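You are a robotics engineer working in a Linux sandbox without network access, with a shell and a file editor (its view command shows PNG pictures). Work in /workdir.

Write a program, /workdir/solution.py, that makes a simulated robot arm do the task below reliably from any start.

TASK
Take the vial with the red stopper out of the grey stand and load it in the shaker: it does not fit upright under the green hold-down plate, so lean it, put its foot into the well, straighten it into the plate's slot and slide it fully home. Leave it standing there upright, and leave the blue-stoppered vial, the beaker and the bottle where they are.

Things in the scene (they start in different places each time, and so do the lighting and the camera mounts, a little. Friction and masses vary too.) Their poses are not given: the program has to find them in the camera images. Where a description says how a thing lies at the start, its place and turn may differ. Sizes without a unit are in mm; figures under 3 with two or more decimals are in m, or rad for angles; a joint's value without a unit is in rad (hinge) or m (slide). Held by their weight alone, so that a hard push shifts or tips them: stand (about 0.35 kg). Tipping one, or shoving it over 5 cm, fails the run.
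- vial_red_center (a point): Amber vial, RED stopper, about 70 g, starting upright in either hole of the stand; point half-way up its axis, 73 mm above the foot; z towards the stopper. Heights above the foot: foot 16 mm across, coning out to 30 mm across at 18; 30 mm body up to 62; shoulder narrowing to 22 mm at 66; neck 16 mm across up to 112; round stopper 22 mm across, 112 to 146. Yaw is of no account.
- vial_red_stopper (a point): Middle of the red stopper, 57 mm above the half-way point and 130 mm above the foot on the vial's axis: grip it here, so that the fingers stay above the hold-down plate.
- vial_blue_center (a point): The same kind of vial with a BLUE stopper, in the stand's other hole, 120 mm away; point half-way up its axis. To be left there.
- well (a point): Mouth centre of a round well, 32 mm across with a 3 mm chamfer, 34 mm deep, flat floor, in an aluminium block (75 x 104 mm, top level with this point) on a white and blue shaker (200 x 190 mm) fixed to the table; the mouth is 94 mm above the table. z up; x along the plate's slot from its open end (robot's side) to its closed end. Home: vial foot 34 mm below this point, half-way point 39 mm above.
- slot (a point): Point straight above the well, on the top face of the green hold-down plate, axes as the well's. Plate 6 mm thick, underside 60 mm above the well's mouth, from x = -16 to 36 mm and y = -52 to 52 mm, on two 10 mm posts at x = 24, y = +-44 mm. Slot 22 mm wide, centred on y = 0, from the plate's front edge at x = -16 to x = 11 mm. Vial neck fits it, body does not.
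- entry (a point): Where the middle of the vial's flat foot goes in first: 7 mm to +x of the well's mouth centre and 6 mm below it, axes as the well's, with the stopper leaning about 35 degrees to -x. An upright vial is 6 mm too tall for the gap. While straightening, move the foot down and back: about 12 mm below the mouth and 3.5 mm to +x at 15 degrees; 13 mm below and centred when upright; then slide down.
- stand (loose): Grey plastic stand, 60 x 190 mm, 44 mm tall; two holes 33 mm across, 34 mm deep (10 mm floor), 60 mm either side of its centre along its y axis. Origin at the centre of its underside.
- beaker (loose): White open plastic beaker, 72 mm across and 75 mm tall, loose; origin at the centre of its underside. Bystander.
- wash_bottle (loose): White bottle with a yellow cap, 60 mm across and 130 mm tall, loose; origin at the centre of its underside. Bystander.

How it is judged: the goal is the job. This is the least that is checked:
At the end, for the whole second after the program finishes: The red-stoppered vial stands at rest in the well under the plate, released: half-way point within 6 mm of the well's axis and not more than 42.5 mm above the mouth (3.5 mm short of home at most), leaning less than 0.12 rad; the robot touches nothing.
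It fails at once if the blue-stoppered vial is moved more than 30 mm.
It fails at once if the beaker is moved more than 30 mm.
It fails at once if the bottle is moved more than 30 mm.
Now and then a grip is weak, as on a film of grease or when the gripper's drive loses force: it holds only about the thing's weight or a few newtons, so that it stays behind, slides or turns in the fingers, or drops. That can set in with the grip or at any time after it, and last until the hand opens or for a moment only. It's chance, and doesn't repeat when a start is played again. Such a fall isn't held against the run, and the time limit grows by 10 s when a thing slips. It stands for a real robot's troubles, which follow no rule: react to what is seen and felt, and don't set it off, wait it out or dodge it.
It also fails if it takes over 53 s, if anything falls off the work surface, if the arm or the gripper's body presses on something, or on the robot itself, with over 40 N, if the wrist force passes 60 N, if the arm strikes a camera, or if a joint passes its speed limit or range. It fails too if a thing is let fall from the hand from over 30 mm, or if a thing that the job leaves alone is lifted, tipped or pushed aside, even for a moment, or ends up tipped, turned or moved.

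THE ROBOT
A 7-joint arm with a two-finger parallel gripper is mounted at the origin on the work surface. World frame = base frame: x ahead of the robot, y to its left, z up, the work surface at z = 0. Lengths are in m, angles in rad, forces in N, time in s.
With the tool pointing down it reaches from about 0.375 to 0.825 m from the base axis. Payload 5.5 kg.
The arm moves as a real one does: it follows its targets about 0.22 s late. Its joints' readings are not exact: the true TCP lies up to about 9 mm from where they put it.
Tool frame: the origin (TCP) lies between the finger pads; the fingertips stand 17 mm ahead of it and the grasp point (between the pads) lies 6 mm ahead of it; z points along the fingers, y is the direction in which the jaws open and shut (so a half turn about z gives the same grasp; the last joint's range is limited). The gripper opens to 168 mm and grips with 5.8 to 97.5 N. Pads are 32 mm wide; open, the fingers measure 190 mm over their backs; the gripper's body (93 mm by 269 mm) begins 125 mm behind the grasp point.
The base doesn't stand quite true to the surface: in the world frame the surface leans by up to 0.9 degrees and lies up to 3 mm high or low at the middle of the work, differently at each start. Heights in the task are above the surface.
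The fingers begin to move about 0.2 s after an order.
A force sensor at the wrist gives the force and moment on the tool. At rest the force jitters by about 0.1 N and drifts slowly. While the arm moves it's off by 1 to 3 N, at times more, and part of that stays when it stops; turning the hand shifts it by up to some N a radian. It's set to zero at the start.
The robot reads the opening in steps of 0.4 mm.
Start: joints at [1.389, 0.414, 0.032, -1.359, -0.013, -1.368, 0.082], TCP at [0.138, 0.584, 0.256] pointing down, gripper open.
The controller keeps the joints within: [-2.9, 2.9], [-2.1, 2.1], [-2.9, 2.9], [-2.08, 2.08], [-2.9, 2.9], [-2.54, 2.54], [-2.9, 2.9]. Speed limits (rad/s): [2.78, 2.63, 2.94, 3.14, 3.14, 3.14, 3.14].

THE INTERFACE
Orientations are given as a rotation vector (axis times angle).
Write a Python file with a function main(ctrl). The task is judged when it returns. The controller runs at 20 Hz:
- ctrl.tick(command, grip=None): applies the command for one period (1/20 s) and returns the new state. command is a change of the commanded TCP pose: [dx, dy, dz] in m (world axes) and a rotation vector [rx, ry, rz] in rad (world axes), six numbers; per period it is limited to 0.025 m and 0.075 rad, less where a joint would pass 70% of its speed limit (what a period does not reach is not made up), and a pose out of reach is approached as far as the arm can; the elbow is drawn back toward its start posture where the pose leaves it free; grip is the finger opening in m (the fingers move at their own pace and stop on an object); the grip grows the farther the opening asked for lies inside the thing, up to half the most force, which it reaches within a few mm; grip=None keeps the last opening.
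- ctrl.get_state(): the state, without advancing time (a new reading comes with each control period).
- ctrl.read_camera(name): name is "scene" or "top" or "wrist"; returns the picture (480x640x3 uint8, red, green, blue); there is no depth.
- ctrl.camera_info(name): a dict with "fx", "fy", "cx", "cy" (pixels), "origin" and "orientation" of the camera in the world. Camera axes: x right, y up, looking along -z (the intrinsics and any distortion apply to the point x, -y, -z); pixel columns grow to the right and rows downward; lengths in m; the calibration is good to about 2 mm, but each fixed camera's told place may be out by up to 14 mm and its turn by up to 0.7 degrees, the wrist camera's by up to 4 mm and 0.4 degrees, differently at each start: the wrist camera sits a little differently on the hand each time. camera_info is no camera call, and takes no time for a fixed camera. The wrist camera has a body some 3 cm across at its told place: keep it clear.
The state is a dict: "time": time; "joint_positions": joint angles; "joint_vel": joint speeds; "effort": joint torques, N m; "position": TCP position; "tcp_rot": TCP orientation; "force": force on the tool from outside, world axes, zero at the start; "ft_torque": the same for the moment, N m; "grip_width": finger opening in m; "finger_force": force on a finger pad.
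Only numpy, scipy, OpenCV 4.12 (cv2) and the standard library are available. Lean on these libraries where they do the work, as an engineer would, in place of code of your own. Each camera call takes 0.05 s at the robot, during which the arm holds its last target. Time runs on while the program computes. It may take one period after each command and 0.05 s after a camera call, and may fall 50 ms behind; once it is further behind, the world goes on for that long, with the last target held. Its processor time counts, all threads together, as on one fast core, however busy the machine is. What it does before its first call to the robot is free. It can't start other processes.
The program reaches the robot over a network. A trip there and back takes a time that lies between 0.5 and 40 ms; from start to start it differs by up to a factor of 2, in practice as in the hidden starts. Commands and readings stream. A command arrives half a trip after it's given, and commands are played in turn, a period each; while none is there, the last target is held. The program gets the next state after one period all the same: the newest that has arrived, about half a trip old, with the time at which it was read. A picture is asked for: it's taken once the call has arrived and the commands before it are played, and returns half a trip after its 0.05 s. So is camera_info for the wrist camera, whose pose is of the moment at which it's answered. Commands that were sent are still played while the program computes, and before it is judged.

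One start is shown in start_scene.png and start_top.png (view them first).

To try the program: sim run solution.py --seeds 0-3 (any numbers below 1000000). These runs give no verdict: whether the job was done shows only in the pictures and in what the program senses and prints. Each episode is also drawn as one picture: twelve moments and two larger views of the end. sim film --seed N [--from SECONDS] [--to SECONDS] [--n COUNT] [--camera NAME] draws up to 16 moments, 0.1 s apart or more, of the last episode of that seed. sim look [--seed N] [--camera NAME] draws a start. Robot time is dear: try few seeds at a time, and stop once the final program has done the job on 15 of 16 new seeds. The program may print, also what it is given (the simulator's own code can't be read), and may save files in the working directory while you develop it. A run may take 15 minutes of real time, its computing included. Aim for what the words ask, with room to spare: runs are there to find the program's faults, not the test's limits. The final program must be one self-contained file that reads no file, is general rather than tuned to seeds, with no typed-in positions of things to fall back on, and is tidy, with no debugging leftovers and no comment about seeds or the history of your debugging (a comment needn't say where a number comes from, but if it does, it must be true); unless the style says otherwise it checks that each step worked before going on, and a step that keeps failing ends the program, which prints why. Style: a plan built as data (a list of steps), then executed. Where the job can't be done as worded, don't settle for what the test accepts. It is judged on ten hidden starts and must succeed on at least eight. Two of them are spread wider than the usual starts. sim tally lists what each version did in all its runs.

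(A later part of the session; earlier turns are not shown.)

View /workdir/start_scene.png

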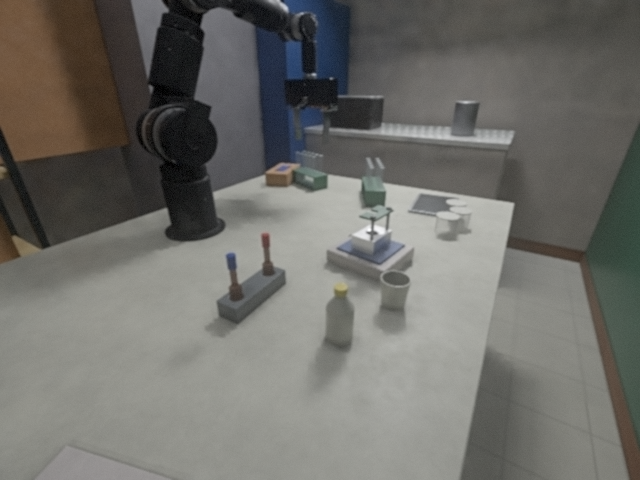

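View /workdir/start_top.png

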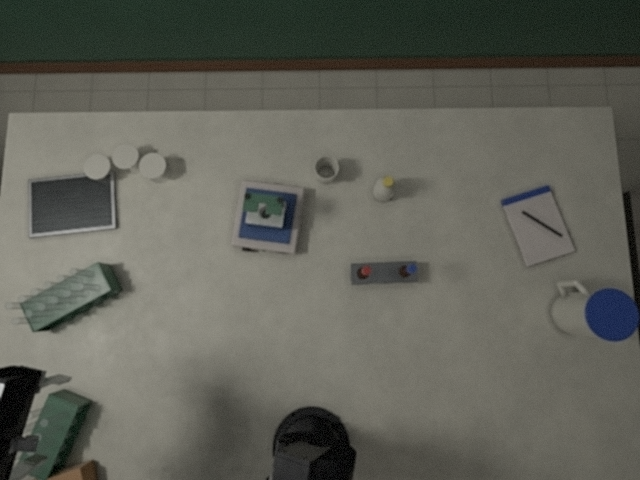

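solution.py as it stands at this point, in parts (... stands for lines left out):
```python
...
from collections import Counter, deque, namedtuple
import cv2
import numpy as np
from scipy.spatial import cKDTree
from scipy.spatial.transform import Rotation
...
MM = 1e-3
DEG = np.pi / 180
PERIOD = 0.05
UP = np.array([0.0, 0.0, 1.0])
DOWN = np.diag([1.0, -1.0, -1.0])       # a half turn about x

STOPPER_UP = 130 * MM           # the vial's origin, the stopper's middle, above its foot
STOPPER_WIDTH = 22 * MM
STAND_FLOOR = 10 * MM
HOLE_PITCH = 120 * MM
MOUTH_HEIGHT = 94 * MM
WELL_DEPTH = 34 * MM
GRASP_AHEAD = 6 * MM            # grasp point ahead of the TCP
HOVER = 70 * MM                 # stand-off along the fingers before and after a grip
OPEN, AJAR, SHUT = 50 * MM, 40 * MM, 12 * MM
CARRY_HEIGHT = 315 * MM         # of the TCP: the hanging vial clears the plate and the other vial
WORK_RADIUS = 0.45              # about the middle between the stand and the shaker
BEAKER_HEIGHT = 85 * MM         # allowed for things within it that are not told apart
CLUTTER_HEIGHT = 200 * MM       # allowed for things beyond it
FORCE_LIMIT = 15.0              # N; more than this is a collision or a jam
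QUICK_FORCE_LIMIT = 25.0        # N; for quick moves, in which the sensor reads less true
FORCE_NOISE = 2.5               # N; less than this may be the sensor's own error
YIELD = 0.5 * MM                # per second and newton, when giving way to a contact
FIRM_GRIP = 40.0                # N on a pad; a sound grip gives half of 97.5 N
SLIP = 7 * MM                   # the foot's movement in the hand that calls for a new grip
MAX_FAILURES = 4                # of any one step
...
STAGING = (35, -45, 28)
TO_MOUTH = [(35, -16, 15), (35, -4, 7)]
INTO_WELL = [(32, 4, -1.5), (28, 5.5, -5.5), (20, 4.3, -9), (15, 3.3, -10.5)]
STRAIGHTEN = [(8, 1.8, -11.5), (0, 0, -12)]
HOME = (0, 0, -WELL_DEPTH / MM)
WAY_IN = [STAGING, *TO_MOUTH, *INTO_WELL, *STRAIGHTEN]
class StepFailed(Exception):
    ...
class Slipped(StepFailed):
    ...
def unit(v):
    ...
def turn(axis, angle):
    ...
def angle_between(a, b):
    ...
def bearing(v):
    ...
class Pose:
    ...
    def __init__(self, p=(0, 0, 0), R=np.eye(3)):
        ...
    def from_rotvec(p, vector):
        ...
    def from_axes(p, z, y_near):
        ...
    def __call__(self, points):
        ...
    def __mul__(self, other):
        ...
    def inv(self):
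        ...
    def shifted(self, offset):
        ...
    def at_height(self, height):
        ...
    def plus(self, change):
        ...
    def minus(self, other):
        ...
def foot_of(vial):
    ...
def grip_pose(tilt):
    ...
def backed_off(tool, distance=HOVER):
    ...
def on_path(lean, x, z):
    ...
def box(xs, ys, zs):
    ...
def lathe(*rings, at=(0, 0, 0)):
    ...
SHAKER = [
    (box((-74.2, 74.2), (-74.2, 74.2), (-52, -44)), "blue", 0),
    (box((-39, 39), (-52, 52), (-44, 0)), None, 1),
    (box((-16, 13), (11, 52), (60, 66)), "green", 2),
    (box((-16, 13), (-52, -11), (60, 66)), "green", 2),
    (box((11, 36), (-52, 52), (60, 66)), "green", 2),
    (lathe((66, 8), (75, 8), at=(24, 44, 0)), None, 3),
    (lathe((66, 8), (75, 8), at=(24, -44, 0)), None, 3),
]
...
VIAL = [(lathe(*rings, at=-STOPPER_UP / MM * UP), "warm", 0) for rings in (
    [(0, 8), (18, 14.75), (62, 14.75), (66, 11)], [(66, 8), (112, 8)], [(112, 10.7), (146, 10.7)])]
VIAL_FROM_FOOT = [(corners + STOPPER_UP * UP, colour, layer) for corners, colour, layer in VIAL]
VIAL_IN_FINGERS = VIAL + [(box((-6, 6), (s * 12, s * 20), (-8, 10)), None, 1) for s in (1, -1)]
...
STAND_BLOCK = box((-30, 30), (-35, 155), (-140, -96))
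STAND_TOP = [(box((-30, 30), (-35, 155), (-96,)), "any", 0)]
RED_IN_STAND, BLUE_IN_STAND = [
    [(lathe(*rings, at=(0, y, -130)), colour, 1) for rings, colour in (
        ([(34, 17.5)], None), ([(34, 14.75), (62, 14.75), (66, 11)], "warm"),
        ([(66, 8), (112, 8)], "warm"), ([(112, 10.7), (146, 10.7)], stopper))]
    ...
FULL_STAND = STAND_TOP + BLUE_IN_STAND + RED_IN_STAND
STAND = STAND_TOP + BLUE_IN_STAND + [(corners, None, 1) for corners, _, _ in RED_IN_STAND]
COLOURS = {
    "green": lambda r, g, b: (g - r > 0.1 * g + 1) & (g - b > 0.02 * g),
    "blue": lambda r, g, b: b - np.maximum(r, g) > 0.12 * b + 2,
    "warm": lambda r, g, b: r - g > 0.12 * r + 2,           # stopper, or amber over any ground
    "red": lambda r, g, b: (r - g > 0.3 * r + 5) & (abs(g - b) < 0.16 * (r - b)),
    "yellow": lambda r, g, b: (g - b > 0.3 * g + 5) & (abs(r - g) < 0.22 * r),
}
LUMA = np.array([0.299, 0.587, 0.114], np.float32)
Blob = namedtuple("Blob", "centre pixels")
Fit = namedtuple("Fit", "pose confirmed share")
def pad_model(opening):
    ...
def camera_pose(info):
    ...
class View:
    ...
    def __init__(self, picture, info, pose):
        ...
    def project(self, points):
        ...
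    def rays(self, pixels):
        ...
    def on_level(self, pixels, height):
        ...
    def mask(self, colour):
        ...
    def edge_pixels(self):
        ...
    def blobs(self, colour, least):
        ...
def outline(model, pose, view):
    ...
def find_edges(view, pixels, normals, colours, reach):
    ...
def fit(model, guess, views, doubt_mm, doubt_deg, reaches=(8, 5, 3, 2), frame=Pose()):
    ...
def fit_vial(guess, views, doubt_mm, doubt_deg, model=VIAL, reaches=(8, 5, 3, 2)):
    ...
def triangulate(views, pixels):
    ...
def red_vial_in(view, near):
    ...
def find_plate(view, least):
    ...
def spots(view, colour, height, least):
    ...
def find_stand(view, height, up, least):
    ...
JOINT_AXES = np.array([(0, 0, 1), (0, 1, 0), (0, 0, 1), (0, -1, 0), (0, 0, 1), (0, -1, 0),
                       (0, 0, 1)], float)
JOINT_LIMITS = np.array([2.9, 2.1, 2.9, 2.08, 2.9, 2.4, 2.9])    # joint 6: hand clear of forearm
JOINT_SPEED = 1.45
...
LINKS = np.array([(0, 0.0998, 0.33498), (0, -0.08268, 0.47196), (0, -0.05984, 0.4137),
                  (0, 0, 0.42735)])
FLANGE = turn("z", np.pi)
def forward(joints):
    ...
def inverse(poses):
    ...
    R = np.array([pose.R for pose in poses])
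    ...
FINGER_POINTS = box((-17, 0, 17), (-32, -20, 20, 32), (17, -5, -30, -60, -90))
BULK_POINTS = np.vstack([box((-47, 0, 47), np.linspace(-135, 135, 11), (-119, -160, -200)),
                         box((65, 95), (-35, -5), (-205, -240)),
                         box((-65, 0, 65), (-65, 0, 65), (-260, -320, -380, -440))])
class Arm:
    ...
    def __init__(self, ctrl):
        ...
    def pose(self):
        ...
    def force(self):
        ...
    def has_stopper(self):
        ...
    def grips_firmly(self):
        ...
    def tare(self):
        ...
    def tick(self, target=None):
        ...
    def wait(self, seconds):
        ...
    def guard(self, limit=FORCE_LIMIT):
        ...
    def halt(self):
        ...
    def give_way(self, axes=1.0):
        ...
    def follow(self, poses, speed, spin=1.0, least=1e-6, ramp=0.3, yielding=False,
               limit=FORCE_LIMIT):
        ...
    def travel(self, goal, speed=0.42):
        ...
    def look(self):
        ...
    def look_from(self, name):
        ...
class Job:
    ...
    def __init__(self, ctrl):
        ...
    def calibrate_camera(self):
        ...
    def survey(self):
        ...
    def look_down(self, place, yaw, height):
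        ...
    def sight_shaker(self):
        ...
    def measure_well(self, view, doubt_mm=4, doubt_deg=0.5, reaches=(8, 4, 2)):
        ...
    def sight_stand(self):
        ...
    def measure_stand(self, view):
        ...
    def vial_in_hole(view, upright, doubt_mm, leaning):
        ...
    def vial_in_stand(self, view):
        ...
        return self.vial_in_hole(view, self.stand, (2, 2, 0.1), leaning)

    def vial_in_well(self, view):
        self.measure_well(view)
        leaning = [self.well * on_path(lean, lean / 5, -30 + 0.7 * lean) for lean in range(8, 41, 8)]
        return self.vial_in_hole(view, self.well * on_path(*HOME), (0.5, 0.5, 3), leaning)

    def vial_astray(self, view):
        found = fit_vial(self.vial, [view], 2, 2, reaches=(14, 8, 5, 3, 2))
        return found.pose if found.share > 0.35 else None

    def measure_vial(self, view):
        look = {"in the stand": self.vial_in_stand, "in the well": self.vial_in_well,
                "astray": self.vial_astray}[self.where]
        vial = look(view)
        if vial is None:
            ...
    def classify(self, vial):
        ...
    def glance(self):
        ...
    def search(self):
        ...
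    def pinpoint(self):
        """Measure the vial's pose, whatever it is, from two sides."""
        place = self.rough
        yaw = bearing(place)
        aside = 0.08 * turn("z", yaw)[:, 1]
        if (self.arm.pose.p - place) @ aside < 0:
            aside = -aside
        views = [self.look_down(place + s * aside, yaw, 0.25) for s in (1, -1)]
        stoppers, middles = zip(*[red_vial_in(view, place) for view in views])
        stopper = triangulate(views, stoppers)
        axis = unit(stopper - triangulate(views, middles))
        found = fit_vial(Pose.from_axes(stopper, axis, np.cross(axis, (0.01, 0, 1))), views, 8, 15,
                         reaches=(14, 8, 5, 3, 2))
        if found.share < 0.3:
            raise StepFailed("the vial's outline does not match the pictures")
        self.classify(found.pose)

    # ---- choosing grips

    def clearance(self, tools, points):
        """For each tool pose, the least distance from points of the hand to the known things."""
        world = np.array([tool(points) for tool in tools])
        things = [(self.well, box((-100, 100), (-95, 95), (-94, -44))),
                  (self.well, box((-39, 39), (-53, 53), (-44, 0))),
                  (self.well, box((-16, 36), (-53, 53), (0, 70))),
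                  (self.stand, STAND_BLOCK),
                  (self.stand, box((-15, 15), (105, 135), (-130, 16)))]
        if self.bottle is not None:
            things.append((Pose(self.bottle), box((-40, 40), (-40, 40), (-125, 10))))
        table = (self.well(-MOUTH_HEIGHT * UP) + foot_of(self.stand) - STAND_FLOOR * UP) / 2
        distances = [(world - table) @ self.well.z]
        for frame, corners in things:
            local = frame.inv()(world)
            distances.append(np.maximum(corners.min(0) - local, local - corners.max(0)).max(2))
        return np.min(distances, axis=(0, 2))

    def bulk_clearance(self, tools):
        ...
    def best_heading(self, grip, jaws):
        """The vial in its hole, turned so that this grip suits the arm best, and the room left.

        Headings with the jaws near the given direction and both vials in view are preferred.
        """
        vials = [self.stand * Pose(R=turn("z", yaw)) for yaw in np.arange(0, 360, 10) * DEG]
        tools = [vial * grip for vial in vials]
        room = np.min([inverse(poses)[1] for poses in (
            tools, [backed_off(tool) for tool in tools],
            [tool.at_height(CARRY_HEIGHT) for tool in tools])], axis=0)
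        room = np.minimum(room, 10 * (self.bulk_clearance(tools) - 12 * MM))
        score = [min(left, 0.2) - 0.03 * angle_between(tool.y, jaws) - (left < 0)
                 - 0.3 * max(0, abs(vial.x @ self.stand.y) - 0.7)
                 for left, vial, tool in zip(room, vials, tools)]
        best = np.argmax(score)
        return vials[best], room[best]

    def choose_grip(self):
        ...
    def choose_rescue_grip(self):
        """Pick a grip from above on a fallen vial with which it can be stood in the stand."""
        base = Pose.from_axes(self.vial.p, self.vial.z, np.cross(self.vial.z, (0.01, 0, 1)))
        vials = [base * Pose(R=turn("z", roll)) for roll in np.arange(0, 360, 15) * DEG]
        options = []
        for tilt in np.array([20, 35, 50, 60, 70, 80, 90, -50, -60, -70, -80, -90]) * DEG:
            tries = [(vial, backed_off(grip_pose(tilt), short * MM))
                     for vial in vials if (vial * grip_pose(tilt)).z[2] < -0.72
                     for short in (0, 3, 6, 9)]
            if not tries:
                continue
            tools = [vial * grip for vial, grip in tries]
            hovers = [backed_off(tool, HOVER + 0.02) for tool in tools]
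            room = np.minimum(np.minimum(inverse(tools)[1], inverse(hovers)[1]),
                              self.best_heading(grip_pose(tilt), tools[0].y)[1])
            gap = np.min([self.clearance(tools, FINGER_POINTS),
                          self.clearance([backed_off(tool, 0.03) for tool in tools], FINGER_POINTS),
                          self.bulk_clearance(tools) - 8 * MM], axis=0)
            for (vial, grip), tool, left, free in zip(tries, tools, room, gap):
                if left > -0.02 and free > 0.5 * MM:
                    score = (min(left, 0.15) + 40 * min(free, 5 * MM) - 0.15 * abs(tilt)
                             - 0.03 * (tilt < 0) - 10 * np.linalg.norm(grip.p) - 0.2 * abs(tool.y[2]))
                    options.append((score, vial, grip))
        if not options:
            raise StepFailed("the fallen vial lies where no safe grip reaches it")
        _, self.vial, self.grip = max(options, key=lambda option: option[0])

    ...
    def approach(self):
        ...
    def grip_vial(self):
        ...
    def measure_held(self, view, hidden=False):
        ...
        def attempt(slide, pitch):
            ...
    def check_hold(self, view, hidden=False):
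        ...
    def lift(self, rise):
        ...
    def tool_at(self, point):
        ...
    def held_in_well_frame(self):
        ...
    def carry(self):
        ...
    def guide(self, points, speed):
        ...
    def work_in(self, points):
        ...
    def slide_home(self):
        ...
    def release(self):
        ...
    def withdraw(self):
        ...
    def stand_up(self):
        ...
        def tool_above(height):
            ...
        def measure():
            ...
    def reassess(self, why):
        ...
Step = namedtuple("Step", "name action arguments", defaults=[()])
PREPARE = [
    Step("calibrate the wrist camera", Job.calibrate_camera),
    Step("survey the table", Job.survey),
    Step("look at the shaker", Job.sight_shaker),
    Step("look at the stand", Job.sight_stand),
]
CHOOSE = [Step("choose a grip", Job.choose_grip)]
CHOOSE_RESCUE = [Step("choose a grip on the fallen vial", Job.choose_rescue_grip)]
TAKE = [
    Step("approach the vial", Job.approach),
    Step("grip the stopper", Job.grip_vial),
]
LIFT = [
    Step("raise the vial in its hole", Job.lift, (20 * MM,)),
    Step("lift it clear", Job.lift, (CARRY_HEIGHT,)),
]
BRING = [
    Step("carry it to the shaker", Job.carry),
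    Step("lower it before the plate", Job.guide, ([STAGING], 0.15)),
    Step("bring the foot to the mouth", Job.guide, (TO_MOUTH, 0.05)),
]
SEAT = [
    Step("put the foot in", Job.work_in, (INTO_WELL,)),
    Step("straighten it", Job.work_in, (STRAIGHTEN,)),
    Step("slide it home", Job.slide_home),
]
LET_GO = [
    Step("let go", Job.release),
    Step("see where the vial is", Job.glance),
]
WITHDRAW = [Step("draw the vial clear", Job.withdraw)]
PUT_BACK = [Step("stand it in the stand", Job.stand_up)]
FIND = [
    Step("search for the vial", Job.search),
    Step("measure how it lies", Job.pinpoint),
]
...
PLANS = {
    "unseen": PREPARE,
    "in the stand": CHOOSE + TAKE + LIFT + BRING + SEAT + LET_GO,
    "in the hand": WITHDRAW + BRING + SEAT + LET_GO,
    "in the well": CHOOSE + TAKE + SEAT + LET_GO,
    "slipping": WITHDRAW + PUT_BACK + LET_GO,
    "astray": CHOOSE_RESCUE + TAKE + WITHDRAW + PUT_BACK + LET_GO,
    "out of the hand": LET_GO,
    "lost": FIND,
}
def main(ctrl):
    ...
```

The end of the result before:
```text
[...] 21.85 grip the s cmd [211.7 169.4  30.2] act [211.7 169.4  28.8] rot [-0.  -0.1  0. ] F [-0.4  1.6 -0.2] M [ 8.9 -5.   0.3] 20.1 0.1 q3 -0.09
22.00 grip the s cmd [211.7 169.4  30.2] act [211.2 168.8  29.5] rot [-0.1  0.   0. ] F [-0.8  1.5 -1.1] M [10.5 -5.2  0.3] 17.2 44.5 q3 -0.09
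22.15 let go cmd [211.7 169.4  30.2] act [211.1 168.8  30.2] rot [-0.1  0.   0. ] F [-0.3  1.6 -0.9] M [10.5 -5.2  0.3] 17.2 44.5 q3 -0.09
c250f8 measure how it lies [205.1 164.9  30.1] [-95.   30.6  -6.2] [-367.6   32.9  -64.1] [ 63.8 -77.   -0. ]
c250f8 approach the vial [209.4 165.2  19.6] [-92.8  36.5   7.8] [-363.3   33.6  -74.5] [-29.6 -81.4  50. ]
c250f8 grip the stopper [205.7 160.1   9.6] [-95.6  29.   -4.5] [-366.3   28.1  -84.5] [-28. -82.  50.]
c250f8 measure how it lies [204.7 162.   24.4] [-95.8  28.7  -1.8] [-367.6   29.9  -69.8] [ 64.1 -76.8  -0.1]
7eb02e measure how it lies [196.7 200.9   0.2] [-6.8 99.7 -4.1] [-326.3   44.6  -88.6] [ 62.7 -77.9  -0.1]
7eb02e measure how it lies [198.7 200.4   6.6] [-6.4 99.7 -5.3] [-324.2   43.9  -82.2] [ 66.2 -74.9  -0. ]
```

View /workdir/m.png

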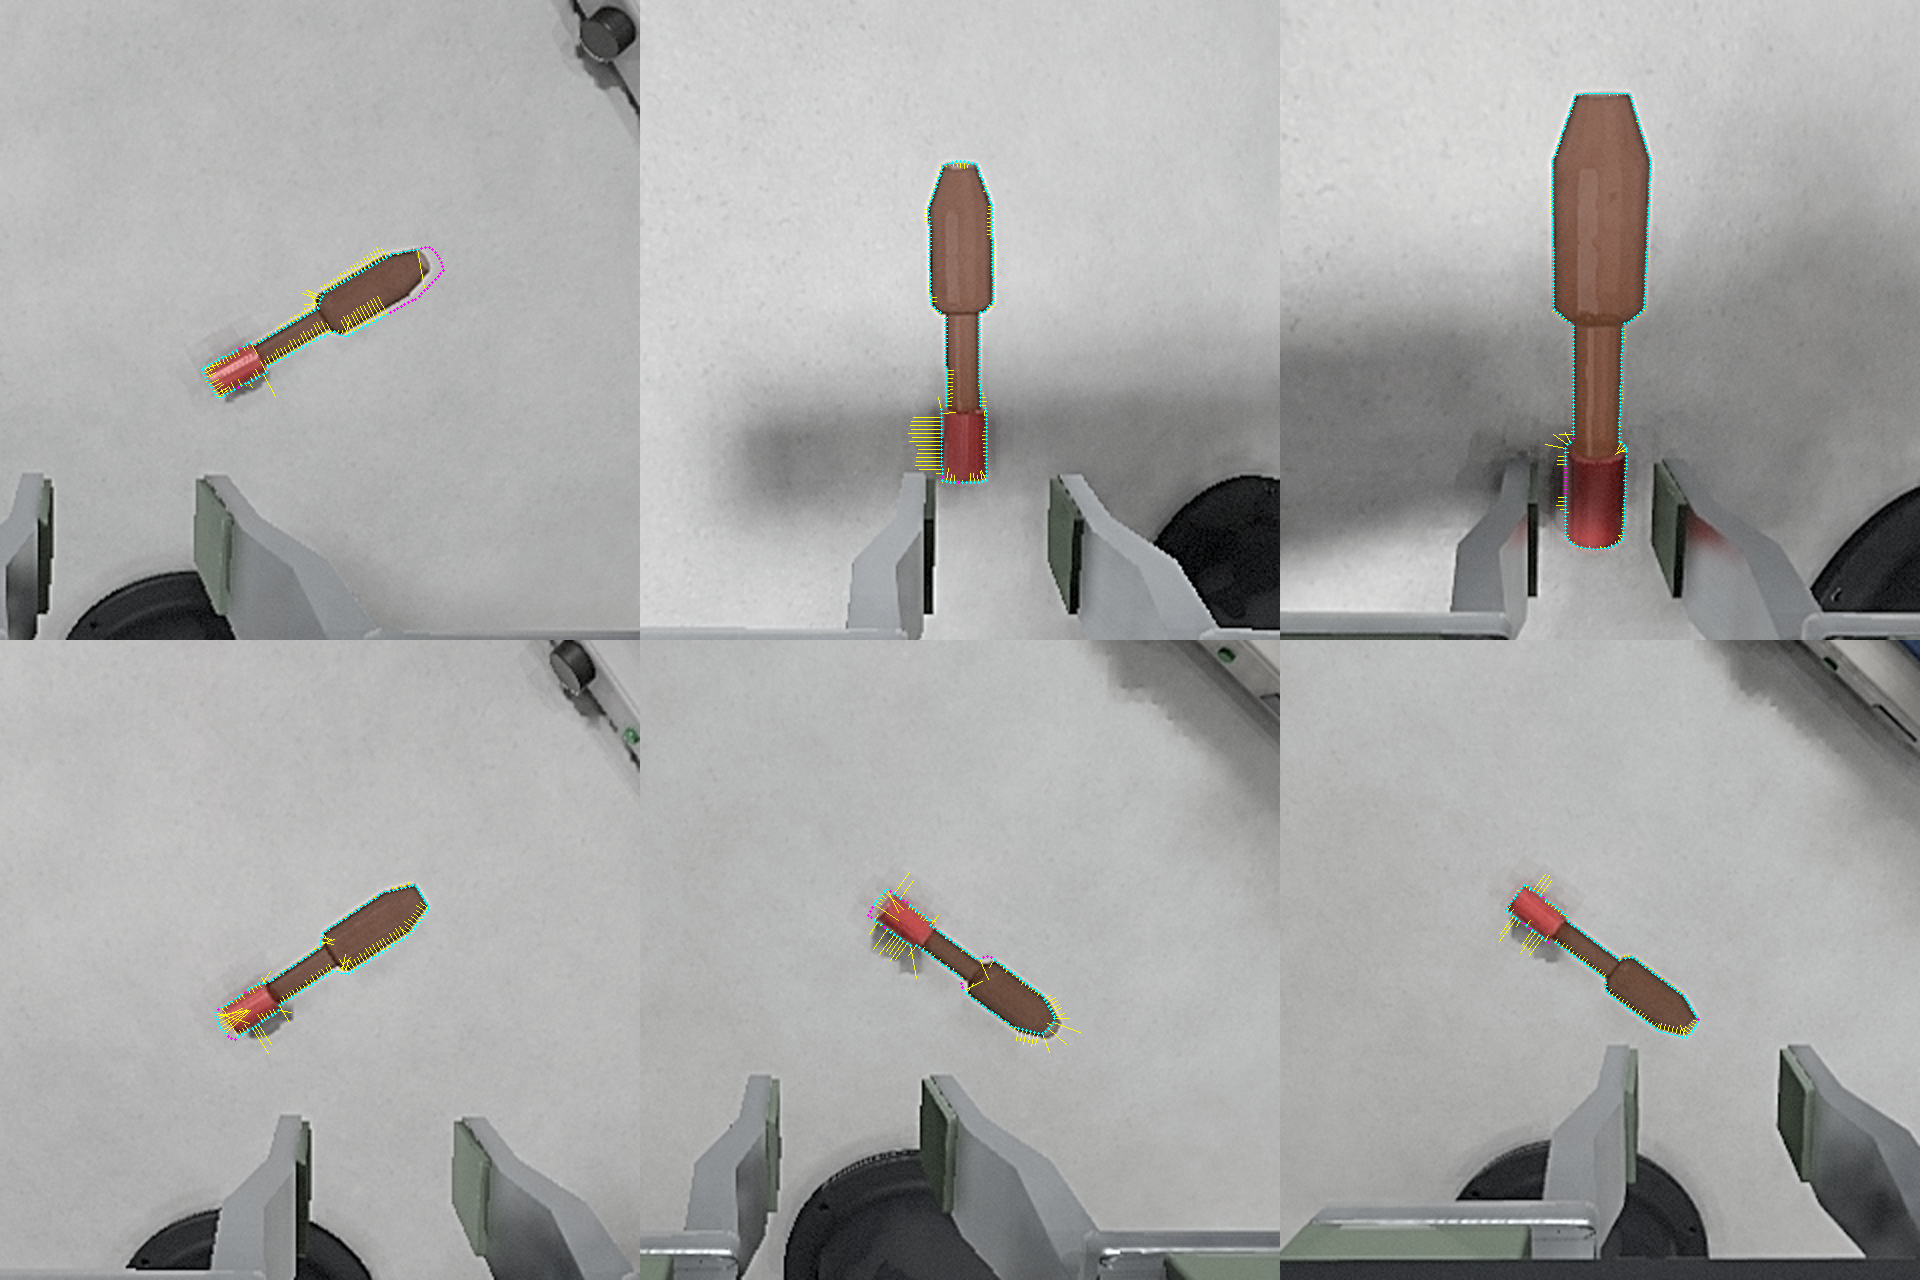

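```bash
cd /workdir; python3 - <<'E'
s=open('solution.py').read()
def rep(a,b):
    global s
    assert s.count(a)==1,(a,s.count(a)); s=s.replace(a,b)
rep('''    def vial_astray(self, view):
        found = fit_vial(self.vial, [view], 2, 2, reaches=(14, 8, 5, 3, 2))
        return found.pose if found.share > 0.35 else None
''','''    def above_table(self, points):
        table = (self.well(-MOUTH_HEIGHT * UP) + foot_of(self.stand) - STAND_FLOOR * UP) / 2
        return (points - table) @ self.well.z

    def vial_astray(self, view):
        """The vial near where it was last seen. If it lies on the table, that gives its height."""
        guess, doubts = self.vial, (2, 2)
        ends = np.array([guess.p, foot_of(guess)])
        heights = self.above_table(ends)
        if heights.max() < 40 * MM:
            levels = ends[:, 2] - heights + LYING_HEIGHTS
            stopper, foot = map(view.on_level, view.project(ends), levels)
            guess = Pose.from_axes(stopper, stopper - foot, np.cross(stopper - foot, UP))
            doubts = (0.2, 5, 5), (5, 0.1, 0.1)
        found = fit_vial(guess, [view], *doubts, reaches=(14, 8, 5, 3, 2))
        return found.pose if found.share > 0.35 else None
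''')
rep('''        table = (self.well(-MOUTH_HEIGHT * UP) + foot_of(self.stand) - STAND_FLOOR * UP) / 2
        distances = [(world - table) @ self.well.z]
''','''        distances = [self.above_table(world)]
''')
rep("STAND_FLOOR = 10 * MM\n","LYING_HEIGHTS = np.array([11.5, 17.5]) * MM     # of that point and of the foot, when it lies\nSTAND_FLOOR = 10 * MM\n")
rep('''        self.classify(found.pose)

''','''        self.classify(found.pose)
        if self.where == "astray":
            self.measure_vial(views[-1])

''')
rep('''                     for vial in vials if (vial * grip_pose(tilt)).z[2] < -0.72
''','''                     for vial in vials
                     if (vial * grip_pose(tilt)).z[2] < -0.72 and abs(vial.y[2]) < 0.3
''')
rep('''STOPPER_WIDTH = 22 * MM
''','')
rep("STAND_FLOOR = 10 * MM\n","STOPPER_WIDTH = 22 * MM\nSTAND_FLOOR = 10 * MM\n")
open('solution.py','w').write(s)
E
sed -n '1,75p;400,1200p' solution.py
```

```text
"""Load the red-stoppered vial into the shaker's well, under the hold-down plate.

The top camera finds things roughly. The wrist camera measures them by fitting outline models,
so that the held vial and the well are compared in one and the same picture. The stopper is
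gripped with the tool tilted, which keeps the whole leaning movement within the arm's reach.
The job is a list of steps; when a step's check fails, a new list is made for wherever the
vial has got to.
"""
from collections import Counter, deque, namedtuple

import cv2
import numpy as np
from scipy.spatial import cKDTree
from scipy.spatial.transform import Rotation

cv2.setNumThreads(1)

MM = 1e-3
DEG = np.pi / 180
PERIOD = 0.05
UP = np.array([0.0, 0.0, 1.0])
DOWN = np.diag([1.0, -1.0, -1.0])       # a half turn about x

STOPPER_UP = 130 * MM           # the vial's origin, the stopper's middle, above its foot
LYING_HEIGHTS = np.array([11.5, 17.5]) * MM     # of that point and of the foot, when it lies
STOPPER_WIDTH = 22 * MM
STAND_FLOOR = 10 * MM
HOLE_PITCH = 120 * MM
MOUTH_HEIGHT = 94 * MM
WELL_DEPTH = 34 * MM
GRASP_AHEAD = 6 * MM            # grasp point ahead of the TCP
HOVER = 70 * MM                 # stand-off along the fingers before and after a grip
OPEN, AJAR, SHUT = 50 * MM, 40 * MM, 12 * MM
CARRY_HEIGHT = 315 * MM         # of the TCP: the hanging vial clears the plate and the other vial
WORK_RADIUS = 0.45              # about the middle between the stand and the shaker
BEAKER_HEIGHT = 85 * MM         # allowed for things within it that are not told apart
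CLUTTER_HEIGHT = 200 * MM       # allowed for things beyond it
FORCE_LIMIT = 15.0              # N; more than this is a collision or a jam
QUICK_FORCE_LIMIT = 25.0        # N; for quick moves, in which the sensor reads less true
FORCE_NOISE = 2.5               # N; less than this may be the sensor's own error
YIELD = 0.5 * MM                # per second and newton, when giving way to a contact
FIRM_GRIP = 40.0                # N on a pad; a sound grip gives half of 97.5 N
SLIP = 7 * MM                   # the foot's movement in the hand that calls for a new grip
MAX_FAILURES = 4                # of any one step

# The foot's way into the well: (lean in degrees, x and z in mm from the mouth's centre).
STAGING = (35, -45, 28)
TO_MOUTH = [(35, -16, 15), (35, -4, 7)]
INTO_WELL = [(32, 4, -1.5), (28, 5.5, -5.5), (20, 4.3, -9), (15, 3.3, -10.5)]
STRAIGHTEN = [(8, 1.8, -11.5), (0, 0, -12)]
HOME = (0, 0, -WELL_DEPTH / MM)
WAY_IN = [STAGING, *TO_MOUTH, *INTO_WELL, *STRAIGHTEN]


class StepFailed(Exception):
    """A step's check did not hold."""


class Slipped(StepFailed):
    """The vial has moved in the fingers or left them."""


# ---------------------------------------------------------------- geometry

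def unit(v):
    return v / np.linalg.norm(v)


def turn(axis, angle):
    return Rotation.from_euler(axis, angle).as_matrix()


def angle_between(a, b):
    return float(np.arccos(np.clip(unit(a) @ unit(b), -1, 1)))

    blues = spots(view, "blue", height, least)
    for red in spots(view, "red", height, least):
        misfits = [abs(np.linalg.norm(blue - red) - HOLE_PITCH) for blue in blues]
        if min(misfits, default=np.inf) < 25 * MM:
            return Pose.from_axes(red, up, blues[np.argmin(misfits)] - red)
    raise StepFailed("no red stopper beside a blue one in the picture")


# ---------------------------------------------------------------- the arm

JOINT_AXES = np.array([(0, 0, 1), (0, 1, 0), (0, 0, 1), (0, -1, 0), (0, 0, 1), (0, -1, 0),
                       (0, 0, 1)], float)
JOINT_LIMITS = np.array([2.9, 2.1, 2.9, 2.08, 2.9, 2.4, 2.9])    # joint 6: hand clear of forearm
JOINT_SPEED = 1.45
# What follows joints 1, 3, 5 and 7, fitted to the robot's own joint and TCP readings.
LINKS = np.array([(0, 0.0998, 0.33498), (0, -0.08268, 0.47196), (0, -0.05984, 0.4137),
                  (0, 0, 0.42735)])
FLANGE = turn("z", np.pi)


def forward(joints):
    pose = Pose()
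    for k, R in enumerate(Rotation.from_rotvec(JOINT_AXES * joints[:, None]).as_matrix()):
        pose = pose * Pose(R @ LINKS[k // 2] if k % 2 == 0 else np.zeros(3), R)
    return pose * Pose(R=FLANGE)


def inverse(poses):
    """Elbow-up joints for each tool pose, and the room (rad) left to limits and singularities."""
    R = np.array([pose.R for pose in poses])
    wrist = np.array([pose.p for pose in poses]) - LINKS[3, 2] * R[:, :, 2]
    radius, height = np.hypot(wrist[:, 0], wrist[:, 1]), wrist[:, 2] - LINKS[0, 2]
    upper, q = LINKS[1, 2], np.zeros((len(poses), 7))
    for _ in range(5):
        aside = LINKS[0, 1] + LINKS[1, 1] + LINKS[2, 1] * np.cos(q[:, 4])
        crank = -LINKS[2, 1] * np.sin(q[:, 4])
        fore, out = np.hypot(LINKS[2, 2], crank), np.sqrt(np.maximum(radius**2 - aside**2, 1e-6))
        bend = np.arccos(np.clip((out**2 + height**2 - upper**2 - fore**2) / (2 * upper * fore),
                                 -1, 1))
        q[:, 0] = np.arctan2(wrist[:, 1], wrist[:, 0]) - np.arctan2(aside, out)
        q[:, 1] = np.arctan2(out, height) - np.arctan2(fore * np.sin(bend),
                                                       upper + fore * np.cos(bend))
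        q[:, 3] = np.arctan2(crank, LINKS[2, 2]) - bend
        M = turn("ZY", np.c_[q[:, 0], q[:, 1] - q[:, 3]]).transpose(0, 2, 1) @ R @ FLANGE.T
        q[:, 4] = np.arctan2(M[:, 1, 2], M[:, 0, 2])
        q[:, 5] = -np.arccos(np.clip(M[:, 2, 2], -1, 1))
        q[:, 6] = np.arctan2(M[:, 2, 1], -M[:, 2, 0])
    room = np.c_[JOINT_LIMITS - np.abs(q), (bend - 0.3) / 2, -q[:, 5] - 0.2].min(1)
    return q, room


# Points on the fingers, the gripper's body, the camera and the wrist, in the tool's frame.
FINGER_POINTS = box((-17, 0, 17), (-32, -20, 20, 32), (17, -5, -30, -60, -90))
BULK_POINTS = np.vstack([box((-47, 0, 47), np.linspace(-135, 135, 11), (-119, -160, -200)),
                         box((65, 95), (-35, -5), (-205, -240)),
                         box((-65, 0, 65), (-65, 0, 65), (-260, -320, -380, -440))])


class Arm:
    """Smooth, force-guarded movements and wrist pictures."""

    def __init__(self, ctrl):
        self.ctrl = ctrl
        self.wrist_info = ctrl.camera_info("wrist")
        self.state = ctrl.get_state()
        self.target = self.pose
        self.mount = self.pose.inv() * camera_pose(self.wrist_info)
        self.opening = None
        self.carrying = False
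        self.wary = False               # stop as soon as the grip weakens
        self.given = np.zeros(3)        # how far the arm has given way to contacts
        self.forces = deque([np.zeros(3)], maxlen=3)
        self.tare()

    @property
    def pose(self):
        return Pose.from_rotvec(self.state["position"], self.state["tcp_rot"])

    @property
    def force(self):
        return np.mean(self.forces, axis=0) - self.zero

    @property
    def has_stopper(self):
        return abs(self.state["grip_width"] - STOPPER_WIDTH) < 3 * MM

    @property
    def grips_firmly(self):
        return self.state["finger_force"] > FIRM_GRIP

    def tare(self):
        self.zero = np.mean(self.forces, axis=0)

    def tick(self, target=None):
        target = target or self.target
        self.state = self.ctrl.tick(target.minus(self.target), self.opening)
        self.target = target
        self.forces.append(np.array(self.state["force"]))

    def wait(self, seconds):
        for _ in range(round(seconds / PERIOD)):
            self.tick()

    def guard(self, limit=FORCE_LIMIT):
        if self.carrying and not self.has_stopper:
            self.halt()
            raise Slipped("the vial has left the fingers")
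        if self.carrying and self.wary and not self.grips_firmly:
            self.halt()
            raise (StepFailed if self.grips_firmly else Slipped)("the grip weakened")
        push = np.linalg.norm(self.force)
        if push > limit:
            self.halt()
            raise StepFailed(f"met a force of {push:.0f} N")

    def halt(self):
        """Bring the target, which runs ahead, back to the arm, and ease off whatever it presses on."""
        start, change = self.target, self.pose.minus(self.target)
        count = 1 + int(max(np.linalg.norm(change[:3]) / 0.012, np.linalg.norm(change[3:]) / 0.04))
        for k in range(count):
            self.tick(start.plus(change * (k + 1) / count))
        for _ in range(20):
            if np.linalg.norm(self.force) < FORCE_LIMIT / 2:
                break
            self.tick(self.target.shifted(0.5 * MM * unit(self.force)))
        self.wait(0.35)

    def give_way(self, axes=1.0):
        """The shift for one period that eases the contact force along the given world axes."""
        push = self.force * axes
        size = np.linalg.norm(push)
        return YIELD * PERIOD * push * (1 - FORCE_NOISE / max(size, FORCE_NOISE))

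    def follow(self, poses, speed, spin=1.0, least=1e-6, ramp=0.3, yielding=False,
               limit=FORCE_LIMIT):
        """Pass through the poses and come to rest.

        A leg keeps within `speed` (m/s) and `spin` (rad/s) and takes at least `least` seconds.
        """
        if not yielding:
            self.given = np.zeros(3)
        poses = [self.target.shifted(-self.given), *poses]
        legs = np.array([b.minus(a) for a, b in zip(poses, poses[1:])])
        spans = np.maximum(least, (np.linalg.norm(legs.reshape(-1, 2, 3), axis=2)
                                   / (speed, spin)).max(1))
        ends = np.cumsum(spans)
        pace = np.convolve(np.ones(int(ends[-1] / PERIOD) + 1),
                           np.hanning(round(ramp / PERIOD) + 2)[1:-1])
        times = ends[-1] * np.cumsum(np.r_[pace, np.zeros(16)]) / pace.sum()
        for n, t in enumerate(times):
            k = min(np.searchsorted(ends, t), len(legs) - 1)
            if yielding:
                self.given = np.clip(self.given + self.give_way(), -6 * MM, 6 * MM)
            self.tick(poses[k].plus(legs[k] * (1 - (ends[k] - t) / spans[k])).shifted(self.given))
            self.guard(limit)
            lag, twist = np.linalg.norm(self.target.minus(self.pose).reshape(2, 3), axis=1)
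            if n >= len(pace) + 4 and lag < 1.8 * MM and twist < 0.008:
                break
        if lag > 6 * MM:
            self.target = self.pose
            raise StepFailed("the arm did not reach its target")

    def travel(self, goal, speed=0.42):
        """A long move along the joints' direct way, changing height evenly."""
        start, (end,) = np.array(self.state["joint_positions"]), inverse([goal])[0]
        heights = np.linspace(self.target.p[2], goal.p[2], 9)
        way = [forward(q).at_height(h) for q, h in zip(np.linspace(start, end, 9), heights)]
        self.follow(way[1:-1] + [goal], speed, 1.3, np.abs(end - start).max() / 8 / JOINT_SPEED,
                    ramp=0.5, limit=QUICK_FORCE_LIMIT)
        self.tare()

    def look(self):
        picture = self.ctrl.read_camera("wrist")
        self.state = self.ctrl.get_state()
        return View(picture, self.wrist_info, self.pose * self.mount)

    def look_from(self, name):
        info = self.ctrl.camera_info(name)
        return View(self.ctrl.read_camera(name), info, camera_pose(info))


# ---------------------------------------------------------------- the steps

class Job:
    """What is known of the scene, and the steps that act on it."""

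    def __init__(self, ctrl):
        self.arm = Arm(ctrl)
        self.where = "unseen"   # the vial's whereabouts, a key of PLANS
        self.well = None        # the well's frame
        self.stand = None       # the stand's frame
        self.untouched = True   # both vials still stand as at the start
        self.clutter = None     # a tree of the places of all other things on the table
        self.bottle = None      # the place of the bottle's cap
        self.vial = None        # the red vial's frame while it is not held
        self.rough = None       # its stopper's rough place after a search
        self.held = None        # its frame in the tool's frame while it is held
        self.grip = None        # the tool in the vial's frame for the next grip

    # ---- finding things

    def calibrate_camera(self):
        """Correct the wrist camera's place on the hand by where it sees the open finger pads."""
        arm = self.arm
        pads = fit(pad_model(arm.state["grip_width"]), Pose(), [arm.look()], 4, 0.01,
                   reaches=(10, 6, 3, 2), frame=arm.pose)
        if pads.share > 0.4 and np.linalg.norm(pads.pose.p) < 9 * MM:
            arm.mount = pads.pose.inv() * arm.mount
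        else:
            print("finger pads not clearly seen: keeping the wrist camera's place as it is")

    def survey(self):
        view = self.arm.look_from("top")
        self.well = find_plate(view, 60)
        self.stand = find_stand(view, STAND_FLOOR + STOPPER_UP, UP, 6)
        self.bottle = next(iter(spots(view, "yellow", 0.125, 8)), None)
        marks = view.on_level(view.edge_pixels(), 0.04)[:, :2]
        other = ((np.linalg.norm(marks - self.well.p[:2], axis=1) > 0.19)
                 & (np.linalg.norm(marks - self.stand((0, HOLE_PITCH / 2, 0))[:2], axis=1) > 0.15))
        self.clutter = cKDTree(marks[other])

    def look_down(self, place, yaw, height):
        """A wrist picture of a place, from as nearly straight above as the arm can reach."""
        ground = Pose(place, turn("z", yaw)).at_height(0.05)
        tools = [ground * Pose(R=turn("y", tilt * DEG)) * Pose((-back, 0, height - 0.05), DOWN)
                 for tilt in (0, 10, -10, 20, 30) for back in (0.07, 0.04, 0.02)]
        self.arm.opening = OPEN
        self.arm.travel(tools[np.argmax(np.minimum(inverse(tools)[1], 0.1))])
        return self.arm.look()

    def sight_shaker(self):
        view = self.look_down(self.well.p, bearing(self.well.x), 0.25)
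        self.well = find_plate(view, 1000)
        self.measure_well(view, 10, (1.5, 1.5, 5), (12, 8, 5, 3, 2))

    def measure_well(self, view, doubt_mm=4, doubt_deg=0.5, reaches=(8, 4, 2)):
        found = fit(SHAKER, self.well, [view], doubt_mm, doubt_deg, reaches)
        if found.share < 0.25:
            raise StepFailed("the shaker's outline does not match the picture")
        self.well = found.pose

    def sight_stand(self):
        middle = self.stand((0, HOLE_PITCH / 2, 0))
        view = self.look_down(middle, bearing(self.stand.x * np.sign(self.stand.x @ middle)), 0.24)
        height = self.well.p[2] - MOUTH_HEIGHT + STAND_FLOOR + STOPPER_UP
        guess = find_stand(view, height, self.well.z, 100)
        found = fit(FULL_STAND, guess, [view], 10, (0.5, 0.5, 3), (10, 6, 4, 3, 2))
        if found.share < 0.4 or abs(found.pose.p[2] - height) > 20 * MM:
            raise StepFailed("the stand's outline does not match the picture")
        self.stand = found.pose
        self.where = "in the stand"

    def measure_stand(self, view):
        """Place the stand afresh. Its distance shows best in the spacing of the untouched vials;
        later it may have been nudged, but not raised or tipped, so its height is kept."""
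< truncated lines 331-483 >
...)], axis=0)
        room = np.minimum(room, 10 * (self.bulk_clearance(tools) - 12 * MM))
        score = [min(left, 0.2) - 0.03 * angle_between(tool.y, jaws) - (left < 0)
                 - 0.3 * max(0, abs(vial.x @ self.stand.y) - 0.7)
                 for left, vial, tool in zip(room, vials, tools)]
        best = np.argmax(score)
        return vials[best], room[best]

    def choose_grip(self):
        """Pick the tilt that leaves the joints most room both at the stand and at the well."""
        options = []
        for tilt in np.arange(10, 46, 5) * DEG:
            grip = grip_pose(tilt)
            staging, entry, home = [self.well * on_path(*point) * grip
                                    for point in (STAGING, INTO_WELL[0], HOME)]
            room = inverse([staging.at_height(CARRY_HEIGHT), staging, entry, home,
                            backed_off(home)])[1].min()
            if self.where == "in the stand":
                vial, room_here = self.best_heading(grip, -self.well.y)
                room = min(room, room_here)
            else:
                vial = Pose.from_axes(self.vial.p, self.vial.z, self.well.y)
            options.append((min(room, 0.2) - 0.1 * abs(tilt - 28 * DEG), room, vial, grip))
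        _, room, self.vial, self.grip = max(options, key=lambda option: option[0])
        if room < -0.05:
            raise StepFailed("no grip reaches both the vial and the well")

    def choose_rescue_grip(self):
        """Pick a grip from above on a fallen vial with which it can be stood in the stand."""
        base = Pose.from_axes(self.vial.p, self.vial.z, np.cross(self.vial.z, (0.01, 0, 1)))
        vials = [base * Pose(R=turn("z", roll)) for roll in np.arange(0, 360, 15) * DEG]
        options = []
        for tilt in np.array([20, 35, 50, 60, 70, 80, 90, -50, -60, -70, -80, -90]) * DEG:
            tries = [(vial, backed_off(grip_pose(tilt), short * MM))
                     for vial in vials
                     if (vial * grip_pose(tilt)).z[2] < -0.72 and abs(vial.y[2]) < 0.3
                     for short in (0, 3, 6, 9)]
            if not tries:
                continue
            tools = [vial * grip for vial, grip in tries]
            hovers = [backed_off(tool, HOVER + 0.02) for tool in tools]
            room = np.minimum(np.minimum(inverse(tools)[1], inverse(hovers)[1]),
                              self.best_heading(grip_pose(tilt), tools[0].y)[1])
            gap = np.min([self.clearance(tools, FINGER_POINTS),
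                          self.clearance([backed_off(tool, 0.03) for tool in tools], FINGER_POINTS),
                          self.bulk_clearance(tools) - 8 * MM], axis=0)
            for (vial, grip), tool, left, free in zip(tries, tools, room, gap):
                if left > -0.02 and free > 0.5 * MM:
                    score = (min(left, 0.15) + 40 * min(free, 5 * MM) - 0.15 * abs(tilt)
                             - 0.03 * (tilt < 0) - 10 * np.linalg.norm(grip.p) - 0.2 * abs(tool.y[2]))
                    options.append((score, vial, grip))
        if not options:
            raise StepFailed("the fallen vial lies where no safe grip reaches it")
        _, self.vial, self.grip = max(options, key=lambda option: option[0])

    # ---- taking the vial

    def approach(self):
        arm = self.arm
        arm.opening = OPEN if self.where == "in the stand" else AJAR
        hover = backed_off(self.vial * self.grip, HOVER + 0.02)
        offset, twist = np.linalg.norm(hover.minus(arm.target).reshape(2, 3), axis=1)
        if self.where == "astray":
            arm.travel(hover.at_height(0.22))
            arm.follow([hover], 0.2)
        elif offset > 0.03 or twist > 0.03:
            arm.travel(hover)
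        self.measure_vial(arm.look())

    def grip_vial(self):
        """Put the fingers round the stopper, centre them on it and close."""
        arm = self.arm
        tool = self.vial * self.grip
        if self.where == "astray":      # the fingertips may touch the table
            arm.follow([backed_off(tool, 0.05), backed_off(tool, 0.012)], 0.12)
            arm.follow([tool], 0.015, yielding=True)
        else:
            arm.follow([backed_off(tool, 0.05), tool], 0.12)
        self.measure_vial(arm.look())
        off_centre = (self.vial.p - arm.pose.p) @ tool.y
        if abs(off_centre) > 1.2 * MM:
            arm.follow([arm.pose.shifted(off_centre * tool.y)], 0.05, ramp=0.15)
        arm.tick(arm.target.at_height(arm.pose.p[2] + 0.3 * MM))    # so as not to bear down on it
        self.untouched = False
        for opening in np.r_[np.linspace(29, 19, 6) * MM, [SHUT] * 9]:
            arm.opening = opening
            arm.tick(arm.target.shifted(arm.give_way(UP)))
        if not arm.has_stopper:
            raise StepFailed("the fingers did not close on the stopper")
        if not arm.grips_firmly:
            raise StepFailed(f"the grip is weak ({arm.state['finger_force']:.1f} N)")
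        arm.carrying = True
        held = arm.pose.inv() * self.vial
        self.held = Pose.from_axes(held.p * (1, 0, 1), held.z * (1, 0, 1), held.y * (0, 1, 0))

    def measure_held(self, view, hidden=False):
        """Measure how the vial has slid and turned in the fingers; returns the foot's shift.

        Distance from the camera is hard to see, so it is kept as it was at the grip.
        """
        def attempt(slide, pitch):
            guess = self.arm.pose * self.held * Pose((0, 0, slide * MM), turn("y", pitch * DEG))
            return fit_vial(guess, [view], (0.15, 0.7, 3), (0.5, 4, 0.5), VIAL_IN_FINGERS, (7, 4, 2))

        found = attempt(0, 0)
        if found.share < (0.4 if hidden else 0.7):
            others = [attempt(slide, pitch) for slide in (0, -9, -18)
                      for pitch in (-36, -24, -12, 0, 12, 24) if slide or pitch]
            other = max(others, key=lambda option: option.share)
            found = other if other.share > found.share + 0.08 else found
        if found.share < 0.3:
            pads = view.project(self.arm.pose((0, 0, GRASP_AHEAD)))
            self.arm.carrying = any(np.linalg.norm(blob.centre - pads) < 50
                                    for blob in view.blobs("red", 400))
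            raise Slipped("the vial is not seen as it was gripped")
        before, self.held = self.held, self.arm.pose.inv() * found.pose
        return np.linalg.norm(foot_of(self.held) - foot_of(before))

    def check_hold(self, view, hidden=False):
        moved = self.measure_held(view, hidden)
        if moved > SLIP:
            raise Slipped(f"the vial's foot has moved {moved / MM:.0f} mm in the hand")

    def lift(self, rise):
        """Raise the vial, no higher than carrying height, and see that it comes along."""
        arm = self.arm
        arm.wary = True
        arm.follow([arm.target.at_height(min(arm.target.p[2] + rise, CARRY_HEIGHT))], 0.22,
                   limit=QUICK_FORCE_LIMIT)
        self.check_hold(arm.look(), hidden=rise < WELL_DEPTH)

    # ---- loading it

    def tool_at(self, point):
        return self.well * on_path(*point) * self.held.inv()

    def held_in_well_frame(self):
        """The held vial's lean in degrees and its foot's place in mm."""
        vial = self.well.inv() * self.arm.pose * self.held
        return angle_between(vial.z, UP) / DEG, foot_of(vial) / MM

    def carry(self):
        arm = self.arm
        arm.travel(self.tool_at(STAGING).at_height(CARRY_HEIGHT), 0.34)
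        arm.wary = False                # from here the well is nearer than the stand
        view = arm.look()
        self.check_hold(view)
        self.measure_well(view)

    def guide(self, points, speed):
        """Lead the foot towards the mouth, then measure vial and well in one picture."""
        arm = self.arm
        arm.follow([self.tool_at(point) for point in points], speed, ramp=0.4)
        view = arm.look()
        self.check_hold(view, hidden=points[-1] != STAGING)
        self.measure_well(view)
        if points[-1] == STAGING:
            arm.tare()

    def work_in(self, points):
        """Straighten the vial with its foot in the well, giving way to the walls and the plate.

        The well holds the foot from here on, so only the stopper's way matters.
        """
        lean, _ = self.held_in_well_frame()
        ahead = [self.tool_at(point) for point in points if point[0] < lean - 1]
        if ahead:
            self.arm.follow(ahead, 0.03, 0.24, ramp=0.5, yielding=True)
            self.measure_well(self.arm.look())

    def slide_home(self):
        """Lower the vial, giving way sideways, until the well's floor is felt."""
        arm = self.arm
        arm.follow([self.tool_at((0, 0, -14)), self.tool_at((0, 0, -20))], 0.025, yielding=True)
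        rest, blocked = min(arm.force[2], 1.5), 0.0
        while True:
            short = self.held_in_well_frame()[1][2] - HOME[2]
            pressing = arm.force[2] - rest > FORCE_NOISE
            blocked += PERIOD * pressing
            if short < -6 or (pressing and short < 4) or blocked > 1.5:
                break
            speed = 0.0 if pressing else 0.012 if short > 7 else 0.004
            arm.tick(arm.target.shifted(arm.give_way((1, 1, 0)) - speed * PERIOD * self.well.z))
            arm.guard()
        arm.tick(arm.target.at_height(arm.pose.p[2] + 0.3 * MM))
        if short > 12:
            raise StepFailed(f"the vial is stuck {short:.0f} mm short of home")

    def release(self):
        arm = self.arm
        arm.carrying, arm.opening = False, AJAR
        arm.wait(0.45)
        arm.tare()
        if arm.target.p[2] < CARRY_HEIGHT - HOVER:
            arm.follow([backed_off(arm.target)], 0.18)
        if arm.state["grip_width"] < AJAR - 5 * MM:
            raise StepFailed("the fingers did not open")

    # ---- making good

    def withdraw(self):
        """Bring the held vial up to carrying height, out of the shaker the way it went in."""
        arm = self.arm
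        lean, foot = self.held_in_well_frame()
        way = []
        if np.hypot(*foot[:2]) < 40 and foot[2] < 60:
            way = [self.tool_at(point) for point in reversed(WAY_IN)
                   if point[2] > foot[2] and point[0] > lean - 2]
            if not way or min(inverse(way)[1]) < 0:
                way = [arm.target.shifted(self.well.R @ (-0.045, 0, 0.025))]
            arm.follow(way, 0.05, 0.3, yielding=True)
        over_hole = np.linalg.norm((arm.pose * self.held).p[:2] - self.stand.p[:2]) < 10 * MM
        if arm.target.p[2] < CARRY_HEIGHT - 10 * MM and not (over_hole and self.where == "slipping"):
            arm.follow([arm.target.at_height(CARRY_HEIGHT)], 0.22, limit=QUICK_FORCE_LIMIT)

    def stand_up(self):
        """Stand the held vial in its hole again, where it can be gripped afresh."""
        arm = self.arm
        self.measure_held(arm.look())
        hole, room = self.best_heading(self.held.inv(), arm.pose.y)
        if room < -0.05:
            raise StepFailed("the stand is out of reach with this hold")
        turned = self.stand.inv() * hole

        def tool_above(height):
            return (self.stand * turned * self.held.inv()).shifted(height * MM * self.stand.z)

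        def measure():
            view = arm.look()
            self.measure_held(view)
            self.measure_stand(view)

        if np.linalg.norm((arm.pose * self.held).p[:2] - hole.p[:2]) > 20 * MM:
            arm.travel(tool_above(0).at_height(CARRY_HEIGHT), 0.34)
            measure()
        arm.follow([tool_above(50)], 0.2, 0.8)
        measure()
        arm.tare()
        arm.follow([tool_above(40), tool_above(6)], 0.04, 0.4, yielding=True)

    def reassess(self, why):
        """Note the vial's whereabouts after a failed step."""
        self.arm.wary = False
        if self.where == "unseen":
            return
        if not (self.arm.carrying and self.arm.has_stopper):
            self.arm.carrying = False
            self.where = "out of the hand" if self.arm.opening == SHUT else "lost"
        elif isinstance(why, Slipped) or self.where in ("astray", "slipping"):
            in_hole = np.linalg.norm((self.arm.pose * self.held).p - self.stand.p) < 25 * MM
            self.where = "out of the hand" if in_hole else "slipping"
        else:
            self.where = "in the hand"


# ---------------------------------------------------------------- the plan

Step = namedtuple("Step", "name action arguments", defaults=[()])

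PREPARE = [
    Step("calibrate the wrist camera", Job.calibrate_camera),
    Step("survey the table", Job.survey),
    Step("look at the shaker", Job.sight_shaker),
    Step("look at the stand", Job.sight_stand),
]
CHOOSE = [Step("choose a grip", Job.choose_grip)]
CHOOSE_RESCUE = [Step("choose a grip on the fallen vial", Job.choose_rescue_grip)]
TAKE = [
    Step("approach the vial", Job.approach),
    Step("grip the stopper", Job.grip_vial),
]
LIFT = [
    Step("raise the vial in its hole", Job.lift, (20 * MM,)),
    Step("lift it clear", Job.lift, (CARRY_HEIGHT,)),
]
BRING = [
    Step("carry it to the shaker", Job.carry),
    Step("lower it before the plate", Job.guide, ([STAGING], 0.15)),
    Step("bring the foot to the mouth", Job.guide, (TO_MOUTH, 0.05)),
]
SEAT = [
    Step("put the foot in", Job.work_in, (INTO_WELL,)),
    Step("straighten it", Job.work_in, (STRAIGHTEN,)),
    Step("slide it home", Job.slide_home),
]
LET_GO = [
    Step("let go", Job.release),
    Step("see where the vial is", Job.glance),
]
WITHDRAW = [Step("draw the vial clear", Job.withdraw)]
PUT_BACK = [Step("stand it in the stand", Job.stand_up)]
FIND = [
    Step("search for the vial", Job.search),
    Step("measure how it lies", Job.pinpoint),
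]

# What to do for each of the vial's whereabouts. Every plan ends by finding them anew.
PLANS = {
    "unseen": PREPARE,
    "in the stand": CHOOSE + TAKE + LIFT + BRING + SEAT + LET_GO,
    "in the hand": WITHDRAW + BRING + SEAT + LET_GO,
    "in the well": CHOOSE + TAKE + SEAT + LET_GO,
    "slipping": WITHDRAW + PUT_BACK + LET_GO,
    "astray": CHOOSE_RESCUE + TAKE + WITHDRAW + PUT_BACK + LET_GO,
    "out of the hand": LET_GO,
    "lost": FIND,
}


def main(ctrl):
    job, failures, attempts = Job(ctrl), Counter(), Counter()
    while job.where != "home":
        attempts[job.where] += 1
        if attempts[job.where] > MAX_FAILURES + 1:
            print(f"giving up: the vial keeps ending up {job.where}")
            return
        for step in PLANS[job.where]:
            try:
                step.action(job, *step.arguments)
            except StepFailed as why:
                print(f"'{step.name}' failed: {why}")
                failures[step.name] += 1
                if failures[step.name] >= MAX_FAILURES:
                    print(f"giving up: '{step.name}' keeps failing")
                    return
                job.reassess(why)
                break
    print("done: the vial stands home in the well")
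```

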